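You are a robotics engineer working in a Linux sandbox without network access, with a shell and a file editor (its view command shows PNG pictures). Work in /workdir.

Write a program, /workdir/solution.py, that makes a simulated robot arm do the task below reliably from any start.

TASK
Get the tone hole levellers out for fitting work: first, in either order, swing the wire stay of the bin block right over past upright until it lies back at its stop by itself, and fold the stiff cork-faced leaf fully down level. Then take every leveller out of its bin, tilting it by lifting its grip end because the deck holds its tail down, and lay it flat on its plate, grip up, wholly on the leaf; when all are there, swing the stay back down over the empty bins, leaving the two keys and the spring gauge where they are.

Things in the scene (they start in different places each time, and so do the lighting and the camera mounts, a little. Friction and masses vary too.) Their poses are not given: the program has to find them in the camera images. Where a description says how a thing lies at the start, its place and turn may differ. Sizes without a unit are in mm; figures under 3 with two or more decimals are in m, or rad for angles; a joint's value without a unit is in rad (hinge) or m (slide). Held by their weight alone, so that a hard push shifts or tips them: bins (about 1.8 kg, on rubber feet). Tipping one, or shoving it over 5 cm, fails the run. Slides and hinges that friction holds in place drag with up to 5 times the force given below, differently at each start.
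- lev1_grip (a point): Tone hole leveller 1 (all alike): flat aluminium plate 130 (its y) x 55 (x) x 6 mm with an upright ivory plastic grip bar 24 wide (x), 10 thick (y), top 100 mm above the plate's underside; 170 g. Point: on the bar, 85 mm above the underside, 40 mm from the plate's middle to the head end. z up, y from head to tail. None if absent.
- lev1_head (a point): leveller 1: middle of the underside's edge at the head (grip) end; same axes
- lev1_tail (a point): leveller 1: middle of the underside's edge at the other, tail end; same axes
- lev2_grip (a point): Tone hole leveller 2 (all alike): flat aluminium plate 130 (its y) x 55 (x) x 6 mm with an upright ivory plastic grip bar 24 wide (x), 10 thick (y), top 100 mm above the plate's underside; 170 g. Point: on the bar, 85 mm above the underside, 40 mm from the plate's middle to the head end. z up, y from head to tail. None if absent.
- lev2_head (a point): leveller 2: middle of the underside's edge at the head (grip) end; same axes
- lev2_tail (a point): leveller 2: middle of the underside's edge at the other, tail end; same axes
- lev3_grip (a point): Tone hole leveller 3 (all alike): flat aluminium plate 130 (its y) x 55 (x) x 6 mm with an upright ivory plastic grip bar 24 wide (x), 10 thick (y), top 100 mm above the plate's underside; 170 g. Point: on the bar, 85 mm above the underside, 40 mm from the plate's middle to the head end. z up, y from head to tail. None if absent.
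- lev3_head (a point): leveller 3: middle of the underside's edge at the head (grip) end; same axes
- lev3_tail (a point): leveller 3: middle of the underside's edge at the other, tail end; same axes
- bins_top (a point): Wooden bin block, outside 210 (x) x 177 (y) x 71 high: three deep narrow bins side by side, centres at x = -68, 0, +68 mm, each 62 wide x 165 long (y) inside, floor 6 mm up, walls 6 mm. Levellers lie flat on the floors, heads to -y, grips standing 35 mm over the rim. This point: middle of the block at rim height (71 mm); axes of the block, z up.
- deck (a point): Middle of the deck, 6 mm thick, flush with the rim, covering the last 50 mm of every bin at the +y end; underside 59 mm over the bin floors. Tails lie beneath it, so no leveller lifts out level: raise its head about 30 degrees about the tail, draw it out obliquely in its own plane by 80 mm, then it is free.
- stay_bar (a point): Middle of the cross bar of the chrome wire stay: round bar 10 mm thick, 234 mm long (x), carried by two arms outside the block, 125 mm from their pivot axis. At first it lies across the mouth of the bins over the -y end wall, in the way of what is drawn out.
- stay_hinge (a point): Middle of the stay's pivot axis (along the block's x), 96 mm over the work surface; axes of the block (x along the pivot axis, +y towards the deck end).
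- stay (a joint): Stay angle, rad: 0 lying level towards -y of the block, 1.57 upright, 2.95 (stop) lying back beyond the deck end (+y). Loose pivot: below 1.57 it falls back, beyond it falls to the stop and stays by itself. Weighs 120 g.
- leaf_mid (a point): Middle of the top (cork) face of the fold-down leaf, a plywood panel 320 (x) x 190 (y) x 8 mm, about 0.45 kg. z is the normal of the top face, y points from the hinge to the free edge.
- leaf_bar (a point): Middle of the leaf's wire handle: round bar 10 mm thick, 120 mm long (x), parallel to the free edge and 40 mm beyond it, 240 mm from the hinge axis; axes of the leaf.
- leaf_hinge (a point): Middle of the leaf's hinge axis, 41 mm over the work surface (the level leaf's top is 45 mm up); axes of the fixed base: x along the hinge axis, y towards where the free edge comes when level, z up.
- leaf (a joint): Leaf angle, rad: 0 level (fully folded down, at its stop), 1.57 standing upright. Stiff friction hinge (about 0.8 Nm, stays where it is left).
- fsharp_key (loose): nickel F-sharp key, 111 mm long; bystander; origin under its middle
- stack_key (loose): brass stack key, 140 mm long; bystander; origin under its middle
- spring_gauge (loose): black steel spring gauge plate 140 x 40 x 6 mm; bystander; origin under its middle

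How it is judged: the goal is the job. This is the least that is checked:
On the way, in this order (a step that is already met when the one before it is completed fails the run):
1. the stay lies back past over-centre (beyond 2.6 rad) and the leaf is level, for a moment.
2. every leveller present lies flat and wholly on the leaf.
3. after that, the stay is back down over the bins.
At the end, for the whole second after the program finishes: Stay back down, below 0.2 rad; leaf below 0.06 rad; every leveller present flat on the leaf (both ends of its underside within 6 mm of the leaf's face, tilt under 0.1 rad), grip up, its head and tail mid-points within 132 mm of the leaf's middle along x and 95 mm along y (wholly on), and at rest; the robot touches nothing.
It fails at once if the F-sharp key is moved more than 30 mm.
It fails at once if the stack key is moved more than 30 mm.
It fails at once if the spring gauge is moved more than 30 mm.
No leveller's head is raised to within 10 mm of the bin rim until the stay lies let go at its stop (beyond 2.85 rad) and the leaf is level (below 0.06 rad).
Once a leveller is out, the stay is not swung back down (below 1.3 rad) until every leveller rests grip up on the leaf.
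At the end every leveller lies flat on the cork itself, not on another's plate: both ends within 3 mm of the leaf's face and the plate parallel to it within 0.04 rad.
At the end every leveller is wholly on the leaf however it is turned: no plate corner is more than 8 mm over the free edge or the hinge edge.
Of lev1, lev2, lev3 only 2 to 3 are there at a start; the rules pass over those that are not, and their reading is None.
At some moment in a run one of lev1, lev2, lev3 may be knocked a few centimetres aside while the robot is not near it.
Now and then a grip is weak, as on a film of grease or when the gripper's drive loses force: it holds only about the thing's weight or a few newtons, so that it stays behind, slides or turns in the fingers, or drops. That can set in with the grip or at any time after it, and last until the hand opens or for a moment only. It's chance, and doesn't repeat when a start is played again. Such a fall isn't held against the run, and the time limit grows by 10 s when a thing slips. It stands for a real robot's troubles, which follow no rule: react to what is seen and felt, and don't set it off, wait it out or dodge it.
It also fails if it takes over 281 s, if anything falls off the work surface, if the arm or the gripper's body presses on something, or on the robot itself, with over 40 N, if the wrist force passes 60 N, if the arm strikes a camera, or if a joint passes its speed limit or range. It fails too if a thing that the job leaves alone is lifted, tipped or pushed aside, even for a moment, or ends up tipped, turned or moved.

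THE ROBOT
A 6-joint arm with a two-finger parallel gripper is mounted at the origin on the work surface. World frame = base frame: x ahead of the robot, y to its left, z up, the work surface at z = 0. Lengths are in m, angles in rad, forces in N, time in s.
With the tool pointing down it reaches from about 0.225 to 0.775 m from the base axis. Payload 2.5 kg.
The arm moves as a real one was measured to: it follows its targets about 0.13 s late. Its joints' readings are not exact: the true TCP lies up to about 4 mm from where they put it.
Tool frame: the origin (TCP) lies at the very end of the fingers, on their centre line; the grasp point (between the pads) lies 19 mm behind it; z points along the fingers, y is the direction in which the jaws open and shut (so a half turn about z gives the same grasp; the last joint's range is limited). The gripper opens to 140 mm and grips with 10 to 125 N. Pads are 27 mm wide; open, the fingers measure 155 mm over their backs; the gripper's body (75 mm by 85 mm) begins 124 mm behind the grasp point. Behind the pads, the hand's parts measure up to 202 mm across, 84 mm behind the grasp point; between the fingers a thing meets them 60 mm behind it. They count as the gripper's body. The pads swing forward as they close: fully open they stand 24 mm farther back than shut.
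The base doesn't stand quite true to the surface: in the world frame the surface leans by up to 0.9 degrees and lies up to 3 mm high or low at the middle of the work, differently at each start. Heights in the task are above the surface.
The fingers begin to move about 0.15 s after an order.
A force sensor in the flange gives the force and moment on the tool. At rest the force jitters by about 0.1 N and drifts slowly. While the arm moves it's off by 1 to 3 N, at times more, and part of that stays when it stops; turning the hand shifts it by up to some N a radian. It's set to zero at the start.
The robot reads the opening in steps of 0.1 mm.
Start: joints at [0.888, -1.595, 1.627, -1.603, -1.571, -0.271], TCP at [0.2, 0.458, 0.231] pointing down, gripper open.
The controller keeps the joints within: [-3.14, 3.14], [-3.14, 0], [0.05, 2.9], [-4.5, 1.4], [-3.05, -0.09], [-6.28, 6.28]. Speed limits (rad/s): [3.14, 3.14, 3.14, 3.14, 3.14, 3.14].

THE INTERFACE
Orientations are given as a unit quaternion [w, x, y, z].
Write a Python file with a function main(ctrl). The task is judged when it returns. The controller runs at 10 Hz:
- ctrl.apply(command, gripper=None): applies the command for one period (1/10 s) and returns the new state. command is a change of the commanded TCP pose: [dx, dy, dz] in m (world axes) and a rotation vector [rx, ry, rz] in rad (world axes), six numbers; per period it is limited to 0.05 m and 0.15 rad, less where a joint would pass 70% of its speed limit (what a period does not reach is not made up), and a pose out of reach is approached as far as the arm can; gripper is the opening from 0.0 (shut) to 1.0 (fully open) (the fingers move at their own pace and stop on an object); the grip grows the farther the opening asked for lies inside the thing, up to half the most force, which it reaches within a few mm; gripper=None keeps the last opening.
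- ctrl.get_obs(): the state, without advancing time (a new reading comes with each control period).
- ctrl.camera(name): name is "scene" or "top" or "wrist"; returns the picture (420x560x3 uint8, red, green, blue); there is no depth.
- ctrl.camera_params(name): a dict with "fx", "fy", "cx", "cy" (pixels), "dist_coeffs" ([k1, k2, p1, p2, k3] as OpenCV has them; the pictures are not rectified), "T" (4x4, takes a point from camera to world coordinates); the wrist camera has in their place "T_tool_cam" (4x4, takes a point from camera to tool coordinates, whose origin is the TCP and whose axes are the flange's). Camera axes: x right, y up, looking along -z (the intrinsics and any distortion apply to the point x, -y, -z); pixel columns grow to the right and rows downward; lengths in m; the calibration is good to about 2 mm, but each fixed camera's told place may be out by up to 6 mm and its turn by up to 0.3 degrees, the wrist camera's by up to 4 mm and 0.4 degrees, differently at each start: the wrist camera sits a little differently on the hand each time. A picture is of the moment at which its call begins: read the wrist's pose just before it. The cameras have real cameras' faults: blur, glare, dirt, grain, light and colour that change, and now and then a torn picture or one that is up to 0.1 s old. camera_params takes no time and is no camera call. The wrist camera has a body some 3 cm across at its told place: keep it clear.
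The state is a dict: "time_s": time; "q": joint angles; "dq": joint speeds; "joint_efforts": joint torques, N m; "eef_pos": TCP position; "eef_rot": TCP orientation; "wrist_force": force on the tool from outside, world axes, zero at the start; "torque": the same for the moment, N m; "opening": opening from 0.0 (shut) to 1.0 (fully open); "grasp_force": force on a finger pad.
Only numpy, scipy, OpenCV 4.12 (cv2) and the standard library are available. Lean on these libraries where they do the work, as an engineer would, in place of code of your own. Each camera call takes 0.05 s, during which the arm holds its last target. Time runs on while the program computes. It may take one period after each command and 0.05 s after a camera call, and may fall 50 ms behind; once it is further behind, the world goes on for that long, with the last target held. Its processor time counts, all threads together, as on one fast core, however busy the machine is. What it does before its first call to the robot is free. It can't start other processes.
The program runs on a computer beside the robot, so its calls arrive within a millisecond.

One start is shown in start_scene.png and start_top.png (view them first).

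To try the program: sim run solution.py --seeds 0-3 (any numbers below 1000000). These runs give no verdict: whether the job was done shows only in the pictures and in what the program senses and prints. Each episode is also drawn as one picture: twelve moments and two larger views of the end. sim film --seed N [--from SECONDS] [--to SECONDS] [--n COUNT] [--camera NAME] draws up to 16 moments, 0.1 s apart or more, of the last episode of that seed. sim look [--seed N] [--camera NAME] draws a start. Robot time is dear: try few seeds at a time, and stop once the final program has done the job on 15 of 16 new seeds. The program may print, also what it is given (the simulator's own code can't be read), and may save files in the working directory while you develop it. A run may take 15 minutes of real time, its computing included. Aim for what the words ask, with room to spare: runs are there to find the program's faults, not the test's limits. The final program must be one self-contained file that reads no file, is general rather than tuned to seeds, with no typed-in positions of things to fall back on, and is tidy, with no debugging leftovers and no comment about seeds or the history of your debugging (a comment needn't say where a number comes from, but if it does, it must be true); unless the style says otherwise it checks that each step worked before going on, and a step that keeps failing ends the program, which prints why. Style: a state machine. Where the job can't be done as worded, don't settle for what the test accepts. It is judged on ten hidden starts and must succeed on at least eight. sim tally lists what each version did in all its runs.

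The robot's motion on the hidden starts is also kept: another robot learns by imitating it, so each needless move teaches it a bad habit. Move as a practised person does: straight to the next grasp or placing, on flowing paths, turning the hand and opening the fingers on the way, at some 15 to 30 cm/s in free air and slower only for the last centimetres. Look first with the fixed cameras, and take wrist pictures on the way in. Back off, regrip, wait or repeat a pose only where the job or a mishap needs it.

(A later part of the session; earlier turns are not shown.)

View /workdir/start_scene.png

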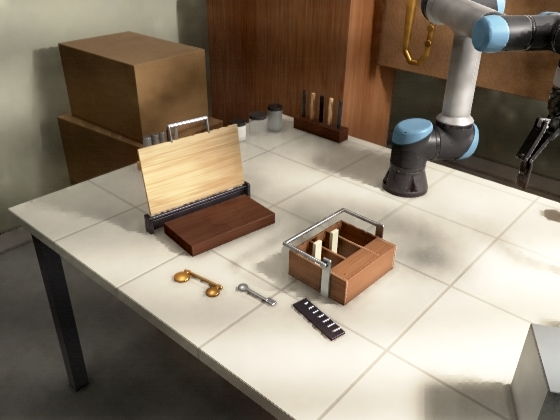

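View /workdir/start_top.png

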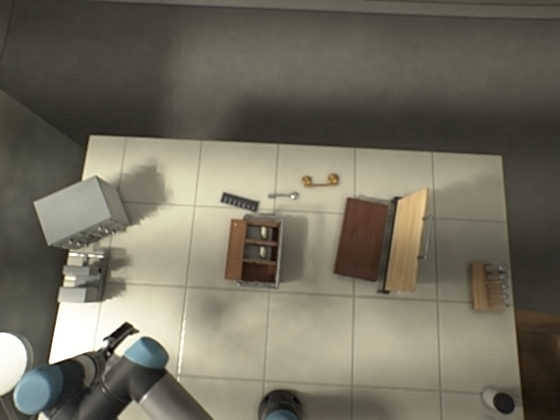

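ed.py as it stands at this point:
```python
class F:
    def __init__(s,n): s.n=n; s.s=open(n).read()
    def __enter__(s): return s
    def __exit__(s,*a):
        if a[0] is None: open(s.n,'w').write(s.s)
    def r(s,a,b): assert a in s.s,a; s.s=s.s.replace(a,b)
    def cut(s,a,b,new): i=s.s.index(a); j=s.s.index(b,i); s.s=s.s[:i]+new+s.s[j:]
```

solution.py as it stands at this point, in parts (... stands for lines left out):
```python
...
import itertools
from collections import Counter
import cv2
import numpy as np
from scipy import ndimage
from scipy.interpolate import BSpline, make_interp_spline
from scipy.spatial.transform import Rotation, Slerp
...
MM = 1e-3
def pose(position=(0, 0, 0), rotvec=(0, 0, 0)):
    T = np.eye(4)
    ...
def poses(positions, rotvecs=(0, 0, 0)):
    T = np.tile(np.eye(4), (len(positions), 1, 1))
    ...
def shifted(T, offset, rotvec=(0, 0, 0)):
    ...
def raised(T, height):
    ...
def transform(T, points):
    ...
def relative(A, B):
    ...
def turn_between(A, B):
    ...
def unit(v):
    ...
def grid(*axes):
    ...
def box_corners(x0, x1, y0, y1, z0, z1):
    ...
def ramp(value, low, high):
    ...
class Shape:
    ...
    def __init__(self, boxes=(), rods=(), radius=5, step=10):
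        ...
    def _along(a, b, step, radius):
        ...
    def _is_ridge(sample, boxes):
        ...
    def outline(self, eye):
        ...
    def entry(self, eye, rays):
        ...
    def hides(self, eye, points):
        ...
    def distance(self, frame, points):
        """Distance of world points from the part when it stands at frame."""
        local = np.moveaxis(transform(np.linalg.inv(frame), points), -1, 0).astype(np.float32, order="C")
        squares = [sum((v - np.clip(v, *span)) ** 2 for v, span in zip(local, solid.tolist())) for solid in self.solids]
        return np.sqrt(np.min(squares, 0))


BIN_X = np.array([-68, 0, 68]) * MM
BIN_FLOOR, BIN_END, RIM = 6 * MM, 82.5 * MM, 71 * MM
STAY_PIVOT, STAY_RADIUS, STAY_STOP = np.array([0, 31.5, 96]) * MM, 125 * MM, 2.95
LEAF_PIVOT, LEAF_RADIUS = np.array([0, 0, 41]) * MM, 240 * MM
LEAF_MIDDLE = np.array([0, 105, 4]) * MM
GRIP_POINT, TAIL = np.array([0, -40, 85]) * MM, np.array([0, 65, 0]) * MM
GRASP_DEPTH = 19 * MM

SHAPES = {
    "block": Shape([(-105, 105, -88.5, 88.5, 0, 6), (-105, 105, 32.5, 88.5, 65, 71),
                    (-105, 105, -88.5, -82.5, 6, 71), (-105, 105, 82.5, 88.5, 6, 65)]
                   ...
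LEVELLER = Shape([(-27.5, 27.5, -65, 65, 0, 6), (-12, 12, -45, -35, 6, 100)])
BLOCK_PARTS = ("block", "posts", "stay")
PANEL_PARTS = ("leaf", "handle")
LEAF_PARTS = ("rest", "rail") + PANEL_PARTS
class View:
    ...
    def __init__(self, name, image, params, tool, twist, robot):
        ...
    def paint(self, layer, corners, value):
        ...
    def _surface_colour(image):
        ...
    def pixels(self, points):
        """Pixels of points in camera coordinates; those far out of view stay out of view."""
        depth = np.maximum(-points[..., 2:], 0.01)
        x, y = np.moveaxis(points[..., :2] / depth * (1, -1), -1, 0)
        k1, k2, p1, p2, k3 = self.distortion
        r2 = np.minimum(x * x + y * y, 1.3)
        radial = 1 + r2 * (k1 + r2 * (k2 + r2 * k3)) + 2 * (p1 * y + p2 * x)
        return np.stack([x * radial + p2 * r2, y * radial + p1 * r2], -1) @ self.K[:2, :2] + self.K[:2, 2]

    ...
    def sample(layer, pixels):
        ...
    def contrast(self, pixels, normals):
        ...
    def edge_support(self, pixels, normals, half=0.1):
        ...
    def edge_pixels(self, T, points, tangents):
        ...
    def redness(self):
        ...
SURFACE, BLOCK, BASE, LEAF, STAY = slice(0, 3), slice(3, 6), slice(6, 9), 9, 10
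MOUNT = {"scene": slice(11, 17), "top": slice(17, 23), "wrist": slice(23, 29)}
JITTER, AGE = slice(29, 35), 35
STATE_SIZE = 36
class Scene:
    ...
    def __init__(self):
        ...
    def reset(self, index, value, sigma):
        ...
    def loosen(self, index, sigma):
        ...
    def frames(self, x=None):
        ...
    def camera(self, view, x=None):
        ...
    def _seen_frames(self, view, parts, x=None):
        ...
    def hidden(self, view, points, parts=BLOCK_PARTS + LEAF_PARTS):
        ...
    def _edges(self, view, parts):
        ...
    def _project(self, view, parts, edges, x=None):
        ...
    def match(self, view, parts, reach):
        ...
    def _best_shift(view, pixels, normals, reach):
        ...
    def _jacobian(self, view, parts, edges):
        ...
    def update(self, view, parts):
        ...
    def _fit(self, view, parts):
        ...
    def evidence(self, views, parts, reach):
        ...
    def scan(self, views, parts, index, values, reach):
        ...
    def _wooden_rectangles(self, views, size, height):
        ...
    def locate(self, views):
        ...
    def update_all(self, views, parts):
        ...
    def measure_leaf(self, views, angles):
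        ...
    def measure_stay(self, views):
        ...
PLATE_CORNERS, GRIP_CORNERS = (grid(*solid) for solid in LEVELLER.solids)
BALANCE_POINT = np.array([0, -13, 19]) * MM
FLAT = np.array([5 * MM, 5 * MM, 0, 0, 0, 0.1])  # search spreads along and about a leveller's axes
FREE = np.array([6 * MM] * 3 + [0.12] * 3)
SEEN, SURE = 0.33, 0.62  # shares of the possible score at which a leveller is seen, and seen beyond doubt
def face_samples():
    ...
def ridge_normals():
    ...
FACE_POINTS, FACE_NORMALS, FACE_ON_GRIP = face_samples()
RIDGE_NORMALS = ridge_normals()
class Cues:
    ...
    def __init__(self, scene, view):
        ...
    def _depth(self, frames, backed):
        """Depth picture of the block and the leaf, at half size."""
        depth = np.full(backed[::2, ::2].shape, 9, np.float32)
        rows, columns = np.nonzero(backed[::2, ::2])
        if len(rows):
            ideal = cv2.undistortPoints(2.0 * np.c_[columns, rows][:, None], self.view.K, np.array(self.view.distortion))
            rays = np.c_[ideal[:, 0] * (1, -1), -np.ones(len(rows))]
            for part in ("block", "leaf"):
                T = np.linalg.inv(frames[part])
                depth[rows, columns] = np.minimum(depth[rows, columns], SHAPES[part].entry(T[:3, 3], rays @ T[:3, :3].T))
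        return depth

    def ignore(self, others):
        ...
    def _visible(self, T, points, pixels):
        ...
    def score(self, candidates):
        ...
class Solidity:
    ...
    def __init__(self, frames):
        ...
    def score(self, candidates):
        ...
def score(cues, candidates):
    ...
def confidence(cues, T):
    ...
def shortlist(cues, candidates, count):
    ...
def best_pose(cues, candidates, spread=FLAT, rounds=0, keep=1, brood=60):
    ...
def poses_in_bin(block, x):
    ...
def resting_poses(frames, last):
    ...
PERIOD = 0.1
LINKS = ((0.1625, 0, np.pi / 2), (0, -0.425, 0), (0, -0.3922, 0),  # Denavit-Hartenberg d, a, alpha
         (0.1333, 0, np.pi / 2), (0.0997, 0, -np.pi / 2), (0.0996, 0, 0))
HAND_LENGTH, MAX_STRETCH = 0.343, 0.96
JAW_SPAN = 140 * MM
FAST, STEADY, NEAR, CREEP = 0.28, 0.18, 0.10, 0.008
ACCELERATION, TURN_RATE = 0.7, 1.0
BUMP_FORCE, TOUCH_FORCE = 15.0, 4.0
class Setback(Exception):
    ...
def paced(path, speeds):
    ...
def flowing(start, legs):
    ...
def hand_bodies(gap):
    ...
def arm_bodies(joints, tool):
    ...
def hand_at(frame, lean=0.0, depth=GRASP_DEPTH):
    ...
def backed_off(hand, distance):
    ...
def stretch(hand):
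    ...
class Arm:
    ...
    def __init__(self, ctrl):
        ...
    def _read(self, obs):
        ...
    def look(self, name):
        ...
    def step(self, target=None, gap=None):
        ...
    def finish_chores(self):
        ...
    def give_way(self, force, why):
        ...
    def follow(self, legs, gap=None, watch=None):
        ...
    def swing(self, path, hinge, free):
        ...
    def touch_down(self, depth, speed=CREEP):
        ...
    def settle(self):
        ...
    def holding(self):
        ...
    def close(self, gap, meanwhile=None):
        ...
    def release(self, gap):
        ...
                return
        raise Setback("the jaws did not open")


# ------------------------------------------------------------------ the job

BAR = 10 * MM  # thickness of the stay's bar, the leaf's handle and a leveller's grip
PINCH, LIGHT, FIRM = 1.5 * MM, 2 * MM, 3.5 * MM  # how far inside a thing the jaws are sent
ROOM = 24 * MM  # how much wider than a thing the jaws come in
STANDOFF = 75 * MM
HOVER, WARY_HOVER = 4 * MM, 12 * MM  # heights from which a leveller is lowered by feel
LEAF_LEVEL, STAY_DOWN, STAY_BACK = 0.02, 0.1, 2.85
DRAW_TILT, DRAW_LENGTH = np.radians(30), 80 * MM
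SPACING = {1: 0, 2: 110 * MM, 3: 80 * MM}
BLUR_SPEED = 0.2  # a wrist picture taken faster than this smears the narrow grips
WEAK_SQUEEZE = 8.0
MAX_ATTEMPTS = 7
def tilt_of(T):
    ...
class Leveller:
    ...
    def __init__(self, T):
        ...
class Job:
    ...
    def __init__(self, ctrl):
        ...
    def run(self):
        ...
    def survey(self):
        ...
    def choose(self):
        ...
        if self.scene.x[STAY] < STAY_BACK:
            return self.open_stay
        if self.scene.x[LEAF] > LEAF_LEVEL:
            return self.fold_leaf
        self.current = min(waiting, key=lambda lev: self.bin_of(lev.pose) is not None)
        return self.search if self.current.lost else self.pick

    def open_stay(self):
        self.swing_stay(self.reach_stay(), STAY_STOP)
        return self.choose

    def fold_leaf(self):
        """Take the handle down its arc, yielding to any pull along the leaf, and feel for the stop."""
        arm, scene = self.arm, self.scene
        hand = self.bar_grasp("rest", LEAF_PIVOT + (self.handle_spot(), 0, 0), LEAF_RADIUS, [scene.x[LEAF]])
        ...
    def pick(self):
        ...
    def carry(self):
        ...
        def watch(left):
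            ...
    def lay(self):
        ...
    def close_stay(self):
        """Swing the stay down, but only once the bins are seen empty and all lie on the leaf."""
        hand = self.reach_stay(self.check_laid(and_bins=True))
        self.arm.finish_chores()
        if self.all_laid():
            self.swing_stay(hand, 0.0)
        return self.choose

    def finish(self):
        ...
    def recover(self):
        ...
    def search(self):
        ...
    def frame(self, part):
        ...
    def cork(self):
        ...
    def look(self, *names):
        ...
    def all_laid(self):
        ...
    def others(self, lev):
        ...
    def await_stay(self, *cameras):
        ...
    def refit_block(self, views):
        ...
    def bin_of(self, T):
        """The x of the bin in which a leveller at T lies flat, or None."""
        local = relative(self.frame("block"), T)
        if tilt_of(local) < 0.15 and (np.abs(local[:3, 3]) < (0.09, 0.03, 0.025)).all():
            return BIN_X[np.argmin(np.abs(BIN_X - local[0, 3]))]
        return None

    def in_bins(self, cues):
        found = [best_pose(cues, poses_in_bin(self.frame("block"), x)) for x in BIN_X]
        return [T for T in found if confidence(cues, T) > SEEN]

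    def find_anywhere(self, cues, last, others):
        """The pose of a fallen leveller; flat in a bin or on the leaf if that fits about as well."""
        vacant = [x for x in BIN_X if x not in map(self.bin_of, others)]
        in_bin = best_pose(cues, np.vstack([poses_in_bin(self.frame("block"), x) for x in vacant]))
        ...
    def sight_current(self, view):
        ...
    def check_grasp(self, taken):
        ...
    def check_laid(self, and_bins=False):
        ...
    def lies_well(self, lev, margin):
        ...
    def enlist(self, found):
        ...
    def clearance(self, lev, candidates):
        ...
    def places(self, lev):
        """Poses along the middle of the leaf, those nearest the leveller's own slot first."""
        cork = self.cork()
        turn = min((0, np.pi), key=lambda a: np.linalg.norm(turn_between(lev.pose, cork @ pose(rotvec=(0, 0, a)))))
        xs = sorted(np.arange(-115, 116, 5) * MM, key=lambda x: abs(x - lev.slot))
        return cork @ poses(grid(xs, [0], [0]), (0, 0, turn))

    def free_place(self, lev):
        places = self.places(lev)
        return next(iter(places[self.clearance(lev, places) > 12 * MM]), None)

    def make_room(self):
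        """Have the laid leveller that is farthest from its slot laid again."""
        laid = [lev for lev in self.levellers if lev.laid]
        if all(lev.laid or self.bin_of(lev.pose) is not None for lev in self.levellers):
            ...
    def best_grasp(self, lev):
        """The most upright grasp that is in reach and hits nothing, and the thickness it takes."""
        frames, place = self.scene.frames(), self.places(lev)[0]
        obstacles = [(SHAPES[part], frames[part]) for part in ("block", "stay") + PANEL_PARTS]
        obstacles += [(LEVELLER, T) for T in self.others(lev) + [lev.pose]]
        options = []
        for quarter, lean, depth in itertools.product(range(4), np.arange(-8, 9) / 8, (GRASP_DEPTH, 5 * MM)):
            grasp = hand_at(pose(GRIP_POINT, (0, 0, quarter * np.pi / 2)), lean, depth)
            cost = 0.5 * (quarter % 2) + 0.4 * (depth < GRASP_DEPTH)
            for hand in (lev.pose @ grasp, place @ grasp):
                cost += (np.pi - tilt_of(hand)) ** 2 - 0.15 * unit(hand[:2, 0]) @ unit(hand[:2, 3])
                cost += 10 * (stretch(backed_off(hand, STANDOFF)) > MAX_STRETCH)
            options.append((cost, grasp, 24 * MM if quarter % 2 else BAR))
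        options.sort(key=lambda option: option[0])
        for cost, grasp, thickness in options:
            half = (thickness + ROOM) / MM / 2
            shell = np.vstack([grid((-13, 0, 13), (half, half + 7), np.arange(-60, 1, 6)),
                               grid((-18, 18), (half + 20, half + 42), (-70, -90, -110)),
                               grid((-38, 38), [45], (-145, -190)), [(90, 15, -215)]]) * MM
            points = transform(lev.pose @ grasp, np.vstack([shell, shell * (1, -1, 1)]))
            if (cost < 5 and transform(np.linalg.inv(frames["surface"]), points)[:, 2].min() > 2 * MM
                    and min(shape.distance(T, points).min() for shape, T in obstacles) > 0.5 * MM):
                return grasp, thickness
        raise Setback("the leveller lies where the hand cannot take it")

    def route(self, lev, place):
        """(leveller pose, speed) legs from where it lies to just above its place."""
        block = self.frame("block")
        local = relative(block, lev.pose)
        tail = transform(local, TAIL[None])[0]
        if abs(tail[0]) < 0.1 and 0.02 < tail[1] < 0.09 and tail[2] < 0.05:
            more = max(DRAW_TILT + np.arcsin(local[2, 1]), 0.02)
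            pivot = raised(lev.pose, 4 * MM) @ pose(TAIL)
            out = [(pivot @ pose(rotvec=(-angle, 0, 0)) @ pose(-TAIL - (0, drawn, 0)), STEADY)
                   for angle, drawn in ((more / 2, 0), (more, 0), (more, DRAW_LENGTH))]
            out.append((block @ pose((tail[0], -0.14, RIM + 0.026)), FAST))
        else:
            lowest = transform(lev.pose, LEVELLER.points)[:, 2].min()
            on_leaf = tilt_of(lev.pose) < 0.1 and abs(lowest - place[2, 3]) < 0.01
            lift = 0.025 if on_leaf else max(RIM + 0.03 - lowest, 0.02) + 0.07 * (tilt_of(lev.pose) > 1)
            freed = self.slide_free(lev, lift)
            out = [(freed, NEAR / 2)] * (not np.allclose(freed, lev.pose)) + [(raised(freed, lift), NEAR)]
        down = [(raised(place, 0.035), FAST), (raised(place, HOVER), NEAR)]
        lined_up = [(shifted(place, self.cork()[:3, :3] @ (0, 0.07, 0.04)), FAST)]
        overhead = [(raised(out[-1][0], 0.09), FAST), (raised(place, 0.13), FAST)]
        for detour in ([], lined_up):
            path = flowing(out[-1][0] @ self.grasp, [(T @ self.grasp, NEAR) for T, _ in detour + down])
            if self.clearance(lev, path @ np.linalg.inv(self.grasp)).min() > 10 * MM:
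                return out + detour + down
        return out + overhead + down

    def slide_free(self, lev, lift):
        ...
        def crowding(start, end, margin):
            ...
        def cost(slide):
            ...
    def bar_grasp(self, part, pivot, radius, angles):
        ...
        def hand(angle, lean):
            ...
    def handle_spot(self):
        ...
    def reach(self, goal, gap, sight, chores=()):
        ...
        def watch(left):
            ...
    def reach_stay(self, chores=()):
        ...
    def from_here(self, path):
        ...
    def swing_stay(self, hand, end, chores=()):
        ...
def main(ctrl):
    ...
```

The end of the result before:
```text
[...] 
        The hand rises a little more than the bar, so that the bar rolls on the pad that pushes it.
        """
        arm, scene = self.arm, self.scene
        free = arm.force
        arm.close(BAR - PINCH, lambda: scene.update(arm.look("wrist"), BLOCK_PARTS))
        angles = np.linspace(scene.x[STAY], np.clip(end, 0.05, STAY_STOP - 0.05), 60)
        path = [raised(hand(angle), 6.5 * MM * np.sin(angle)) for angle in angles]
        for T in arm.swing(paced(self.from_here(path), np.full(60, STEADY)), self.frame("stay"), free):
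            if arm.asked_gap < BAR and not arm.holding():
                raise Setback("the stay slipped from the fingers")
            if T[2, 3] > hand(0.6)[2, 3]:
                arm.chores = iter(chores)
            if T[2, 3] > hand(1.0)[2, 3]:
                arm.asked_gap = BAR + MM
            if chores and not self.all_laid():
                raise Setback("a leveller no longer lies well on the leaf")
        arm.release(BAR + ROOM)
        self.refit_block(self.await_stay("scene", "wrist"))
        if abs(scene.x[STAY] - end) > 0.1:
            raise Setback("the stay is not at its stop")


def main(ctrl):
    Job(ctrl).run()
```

```bash
cd /workdir; python3 - <<'E'
from ed import F
with F('p4.py') as f:
    f.r("self.swing_stay(hand, 0.0)","self.swing_stay(hand, 0.0, self.check_laid())")
    f.r("PINCH, LIGHT","GRIP_WIDTH = 24 * MM\nPINCH, LIGHT"); f.r("2.4 * BAR","GRIP_WIDTH"); f.r("24 * MM if quarter","GRIP_WIDTH if quarter")
    f.r("    def open_stay(self):\n",'    def open_stay(self):\n        """Swing the stay over until it lies back at its stop."""\n')
    f.r("and tail[2] < 0.05:","and tail[2] < 0.05:  # the tail is under the deck")
    f.r("    def in_bins(self, cues):\n",'    def in_bins(self, cues):\n        """Poses of the levellers seen lying in the bins."""\n')
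    f.r("    def free_place(self, lev):\n",'    def free_place(self, lev):\n        """The best place that is clear of the other levellers, or None."""\n')
with F('p1.py') as f:
    f.r("BIN_FLOOR, BIN_END, RIM = 6 * MM, 82.5 * MM, 71 * MM","BIN_FLOOR, RIM = 6 * MM, 71 * MM")
    f.r("those far out of view stay out of view.","unlike cv2.projectPoints, never folds far ones into view.")
with F('p2.py') as f:
    f.r("            ideal = cv2.undistortPoints(2.0 * np.c_[columns, rows][:, None], self","            pixels = 2.0 * np.c_[columns, rows][:, None]\n            ideal = cv2.undistortPoints(pixels, self")
    f.r("                depth[rows, columns] = np.minimum(depth[rows, columns], SHAPES[part].entry(T[:3, 3], rays @ T[:3, :3].T))","                entry = SHAPES[part].entry(T[:3, 3], rays @ T[:3, :3].T)\n                depth[rows, columns] = np.minimum(depth[rows, columns], entry)")
E
cat p1.py p2.py p3.py p4.py | grep -v '# DEV$' > solution.py; python3 - <<'E'
import re,collections
s=open('/workdir/solution.py').read(); c=collections.Counter(re.findall(r'\w+',s))
print([w for w in c if c[w]==1 and (w.isupper() or 'def '+w+'(' in s)])
E
sim run solution.py --seeds 100-107 | tee f1.log
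cat > ends.py <<'E'
import sys,re,cv2,numpy as np
I=[]
for s,p in re.findall(r'seed (\d+) drawn, picture: (\S+)',open(sys.argv[1]).read()):
    i=cv2.imread(p); a=cv2.resize(i[675+140:675+350,600+150:600+500],(630,378),interpolation=cv2.INTER_CUBIC); b=cv2.resize(i[490:650,950:1160],(370,378),interpolation=cv2.INTER_CUBIC)
    cv2.putText(a,s,(5,25),0,.9,(0,0,255),2); I.append(np.hstack([a,b]))
if len(I)%2: I.append(I[0]*0)
cv2.imwrite('a.png',np.vstack([np.hstack(I[k:k+2]) for k in range(0,len(I),2)]))
E
python3 ends.py f1.log
```

View /workdir/a.png

```text
['WARP_INVERSE_MAP', 'ZXY', 'main']
seed 100: ran (42.33 s, 0.48 s of it while the program computed)
  peaks (forces smoothed over 0.04 s; joint_speed as a share of its limit): {'wrist_N': 22.69, 'joint_speed': 0.35}
  printed:
    Done: 2 levellers lie on the leaf and the stay is down.
seed 101: ran (38.15 s, 0.5 s of it while the program computed)
  peaks (forces smoothed over 0.04 s; joint_speed as a share of its limit): {'wrist_N': 23.75, 'joint_speed': 0.38}
  printed:
    A leveller has been moved on the leaf.
    Done: 2 levellers lie on the leaf and the stay is down.
seed 102: ran (40.18 s, 0.53 s of it while the program computed)
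  peaks (forces smoothed over 0.04 s; joint_speed as a share of its limit): {'wrist_N': 19.73, 'joint_speed': 0.33}
  printed:
    Done: 2 levellers lie on the leaf and the stay is down.
seed 103: ran (40.42 s, 0.47 s of it while the program computed)
  peaks (forces smoothed over 0.04 s; joint_speed as a share of its limit): {'wrist_N': 24.08, 'joint_speed': 0.35}
  printed:
    Done: 2 levellers lie on the leaf and the stay is down.
seed 104: ran (45.18 s, 0.47 s of it while the program computed)
  peaks (forces smoothed over 0.04 s; joint_speed as a share of its limit): {'wrist_N': 23.93, 'joint_speed': 0.35}
  printed:
    A leveller has been moved on the leaf.
    Done: 2 levellers lie on the leaf and the stay is down.
seed 105: ran (36.63 s, 0.47 s of it while the program computed)
  peaks (forces smoothed over 0.04 s; joint_speed as a share of its limit): {'wrist_N': 13.98, 'joint_speed': 0.45}
  printed:
    A leveller has been moved on the leaf.
    Done: 2 levellers lie on the leaf and the stay is down.
seed 106: ran (35.53 s, 0.48 s of it while the program computed)
  peaks (forces smoothed over 0.04 s; joint_speed as a share of its limit): {'wrist_N': 16.51, 'joint_speed': 0.32}
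  printed:
    Done: 2 levellers lie on the leaf and the stay is down.
seed 107: ran (46.28 s, 0.48 s of it while the program computed)
  peaks (forces smoothed over 0.04 s; joint_speed as a share of its limit): {'wrist_N': 19.92, 'joint_speed': 0.41}
  printed:
    carry: the leveller has slid in the fingers
    carry: the leveller has slid in the fingers
    Done: 3 levellers lie on the leaf and the stay is down.
seed 100 drawn, picture: /workdir/pics/film_50_100.png
seed 101 drawn, picture: /workdir/pics/film_50_101.png
seed 102 drawn, picture: /workdir/pics/film_50_102.png
seed 103 drawn, picture: /workdir/pics/film_50_103.png
seed 104 drawn, picture: /workdir/pics/film_50_104.png
seed 105 drawn, picture: /workdir/pics/film_50_105.png
seed 106 drawn, picture: /workdir/pics/film_50_106.png
seed 107 drawn, picture: /workdir/pics/film_50_107.png
8 run
```

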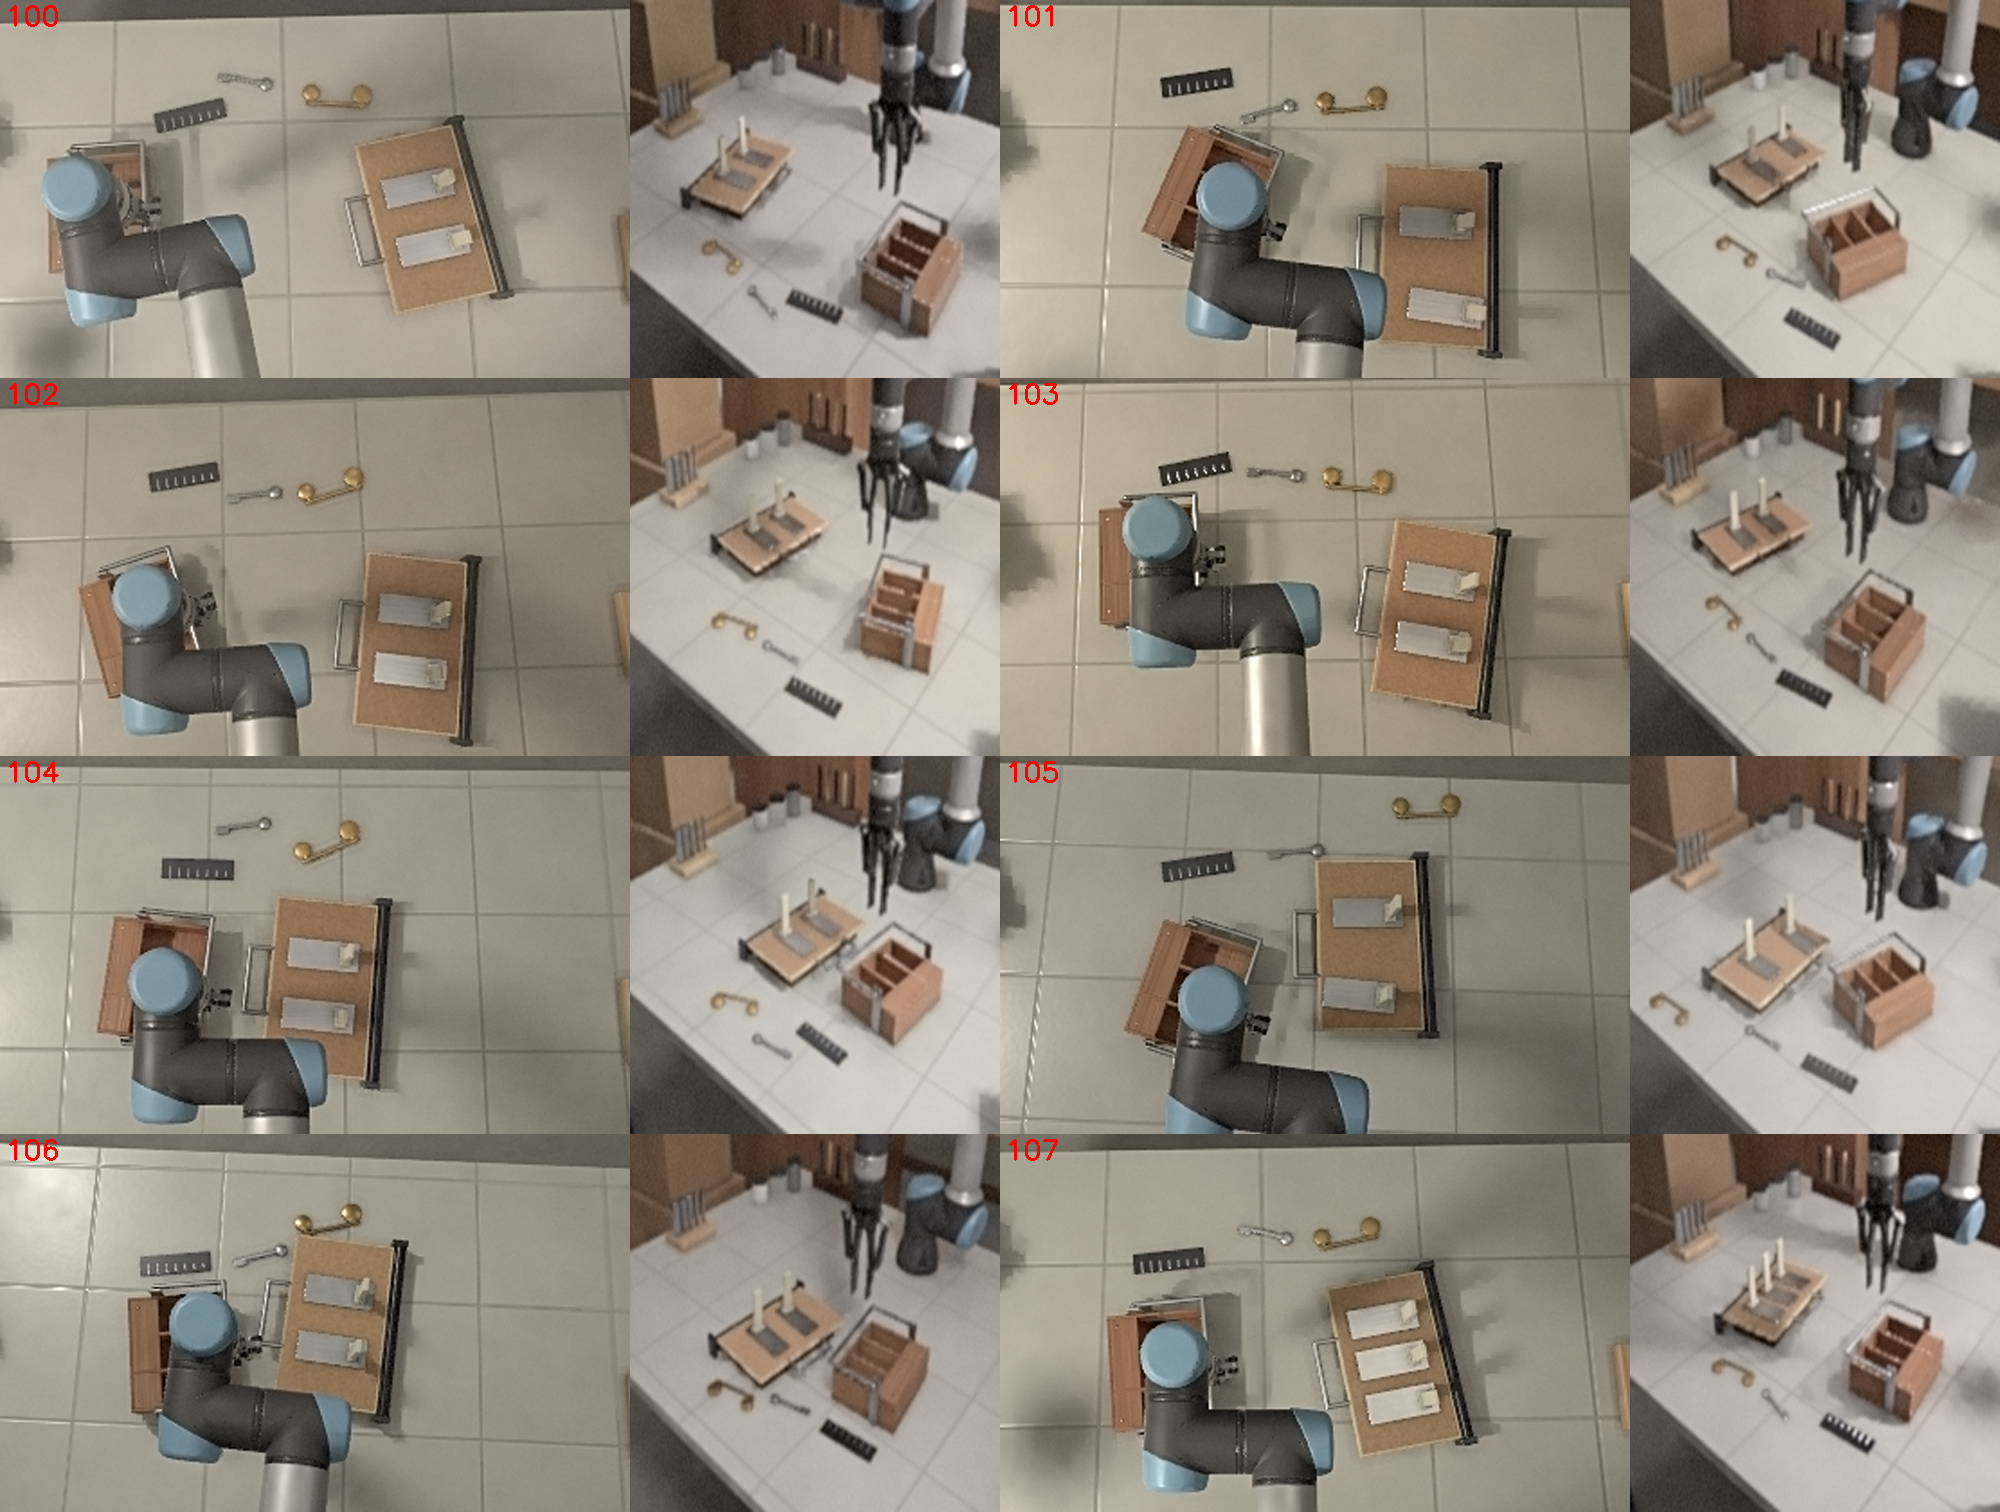

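```bash
cd /workdir; sim run solution.py --seeds 108-115 | tee f2.log | grep -v drawn; python3 ends.py f2.log; sim tally
```

View /workdir/a.png

```text
seed 108: ran (38.65 s, 0.5 s of it while the program computed)
  peaks (forces smoothed over 0.04 s; joint_speed as a share of its limit): {'wrist_N': 21.72, 'joint_speed': 0.35}
  printed:
    Done: 2 levellers lie on the leaf and the stay is down.
seed 109: ran (44.74 s, 0.54 s of it while the program computed)
  peaks (forces smoothed over 0.04 s; joint_speed as a share of its limit): {'wrist_N': 14.72, 'joint_speed': 0.44}
  printed:
    Done: 3 levellers lie on the leaf and the stay is down.
seed 110: ran (37.23 s, 0.48 s of it while the program computed)
  peaks (forces smoothed over 0.04 s; joint_speed as a share of its limit): {'wrist_N': 21.55, 'joint_speed': 0.37}
  printed:
    Done: 2 levellers lie on the leaf and the stay is down.
seed 111: ran (47.91 s, 0.51 s of it while the program computed)
  peaks (forces smoothed over 0.04 s; joint_speed as a share of its limit): {'wrist_N': 23.78, 'joint_speed': 0.41}
  printed:
    Done: 3 levellers lie on the leaf and the stay is down.
seed 112: ran (47.42 s, 0.52 s of it while the program computed)
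  peaks (forces smoothed over 0.04 s; joint_speed as a share of its limit): {'wrist_N': 15.01, 'joint_speed': 0.43}
  printed:
    Done: 3 levellers lie on the leaf and the stay is down.
seed 113: ran (38.62 s, 0.47 s of it while the program computed)
  peaks (forces smoothed over 0.04 s; joint_speed as a share of its limit): {'wrist_N': 24.44, 'joint_speed': 0.41}
  printed:
    Done: 2 levellers lie on the leaf and the stay is down.
seed 114: ran (39.28 s, 0.42 s of it while the program computed)
  peaks (forces smoothed over 0.04 s; joint_speed as a share of its limit): {'wrist_N': 18.12, 'joint_speed': 0.36}
  printed:
    Done: 2 levellers lie on the leaf and the stay is down.
seed 115: ran (52.63 s, 0.48 s of it while the program computed)
  peaks (forces smoothed over 0.04 s; joint_speed as a share of its limit): {'wrist_N': 24.84, 'joint_speed': 0.36}
  printed:
    A leveller has been moved on the leaf.
    Done: 3 levellers lie on the leaf and the stay is down.
8 run
version 1, grab.py: 2 runs, on seeds 0-1; peak wrist force 0 N, highest fall 0 mm, largest shift of a thing to be left alone 0 mm
version 2, grab.py: 16 runs, on seeds 0-15; peak wrist force 0 N, highest fall 0 mm, largest shift of a thing to be left alone 0 mm
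version 3, survey.py: 1 runs, on seeds 1; peak wrist force 3 N, highest fall 0 mm, largest shift of a thing to be left alone 0 mm
version 4, dev.py: 1 runs, on seeds 1; peak wrist force 51 N, highest fall 0 mm, largest shift of a thing to be left alone 0 mm
version 5, dev.py: 2 runs, on seeds 1-2; peak wrist force 58 N, highest fall 1 mm, largest shift of a thing to be left alone 0 mm
version 6, dev.py: 4 runs, on seeds 2,6,9,11; peak wrist force 31 N, highest fall 5 mm, largest shift of a thing to be left alone 0 mm
version 7, dev.py: 4 runs, on seeds 3,5,12,14; peak wrist force 29 N, highest fall 0 mm, largest shift of a thing to be left alone 0 mm
version 8, dev.py: 4 runs, on seeds 0,7,10,13; peak wrist force 60 N, highest fall 30 mm, largest shift of a thing to be left alone 0 mm
version 9, dev.py: 4 runs, on seeds 6-7,10,13; peak wrist force 60 N, highest fall 32 mm, largest shift of a thing to be left alone 0 mm
version 10, dev.py: 2 runs, on seeds 6-7; peak wrist force 47 N, highest fall 66 mm, largest shift of a thing to be left alone 0 mm
version 11, dev.py: 2 runs, on seeds 4,7; peak wrist force 29 N, highest fall 0 mm, largest shift of a thing to be left alone 0 mm
version 12, solution.py as it stands: 16 runs, on seeds 100-115; peak wrist force 25 N, highest fall 0 mm, largest shift of a thing to be left alone 0 mm
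```

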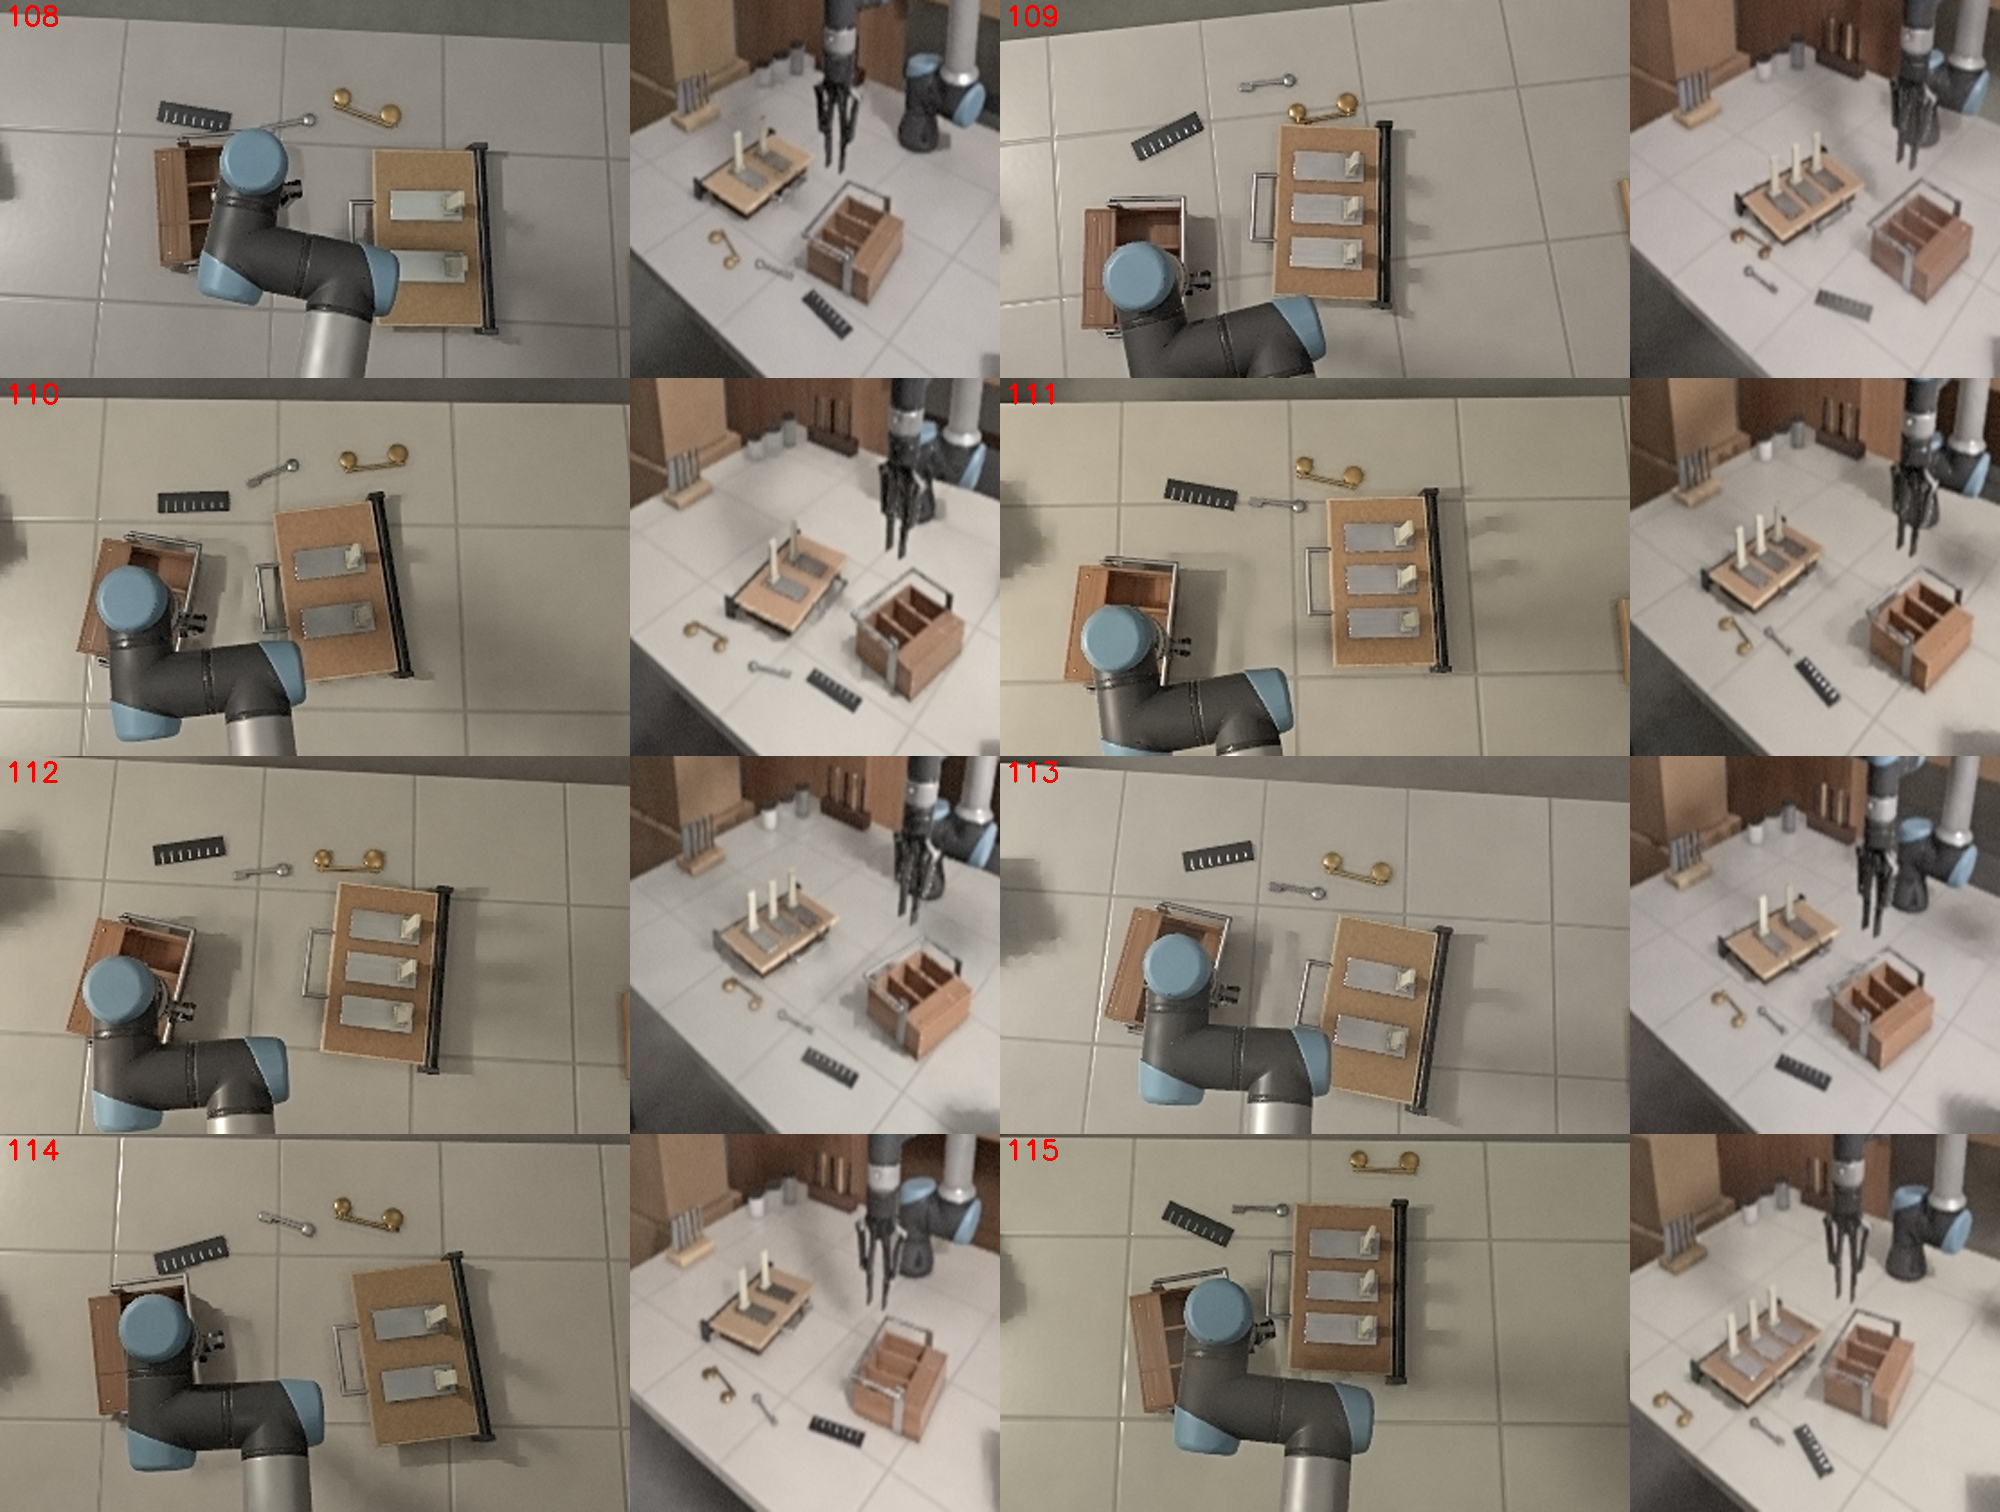

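```bash
cd /workdir; grep -nE 'DEV|seed|pickle|open\(|\.mark|quality' solution.py; grep -n 'print(\|^import\|^from' solution.py; mkdir -p dev; for f in *; do case $f in solution.py|start_*.png|pics|dev) ;; *) mv $f dev/;; esac; done; ls; sim tally | tail -1
```

```text
7:import itertools
8:from collections import Counter
10:import cv2
11:import numpy as np
12:from scipy import ndimage
13:from scipy.interpolate import BSpline, make_interp_spline
14:from scipy.spatial.transform import Rotation, Slerp
869:                print(f"Giving up: {state.__name__} keeps failing ({why}).")
875:                print(why)
877:        print(f"Done: {len(self.levellers)} levellers lie on the leaf and the stay is down.")
1125:            print("carry: the leveller has slid in the fingers")
1146:                print("A leveller has been moved on the leaf.")
dev
pics
solution.py
start_scene.png
start_top.png
version 12, solution.py as it stands: 16 runs, on seeds 100-115; peak wrist force 25 N, highest fall 0 mm, largest shift of a thing to be left alone 0 mm
```

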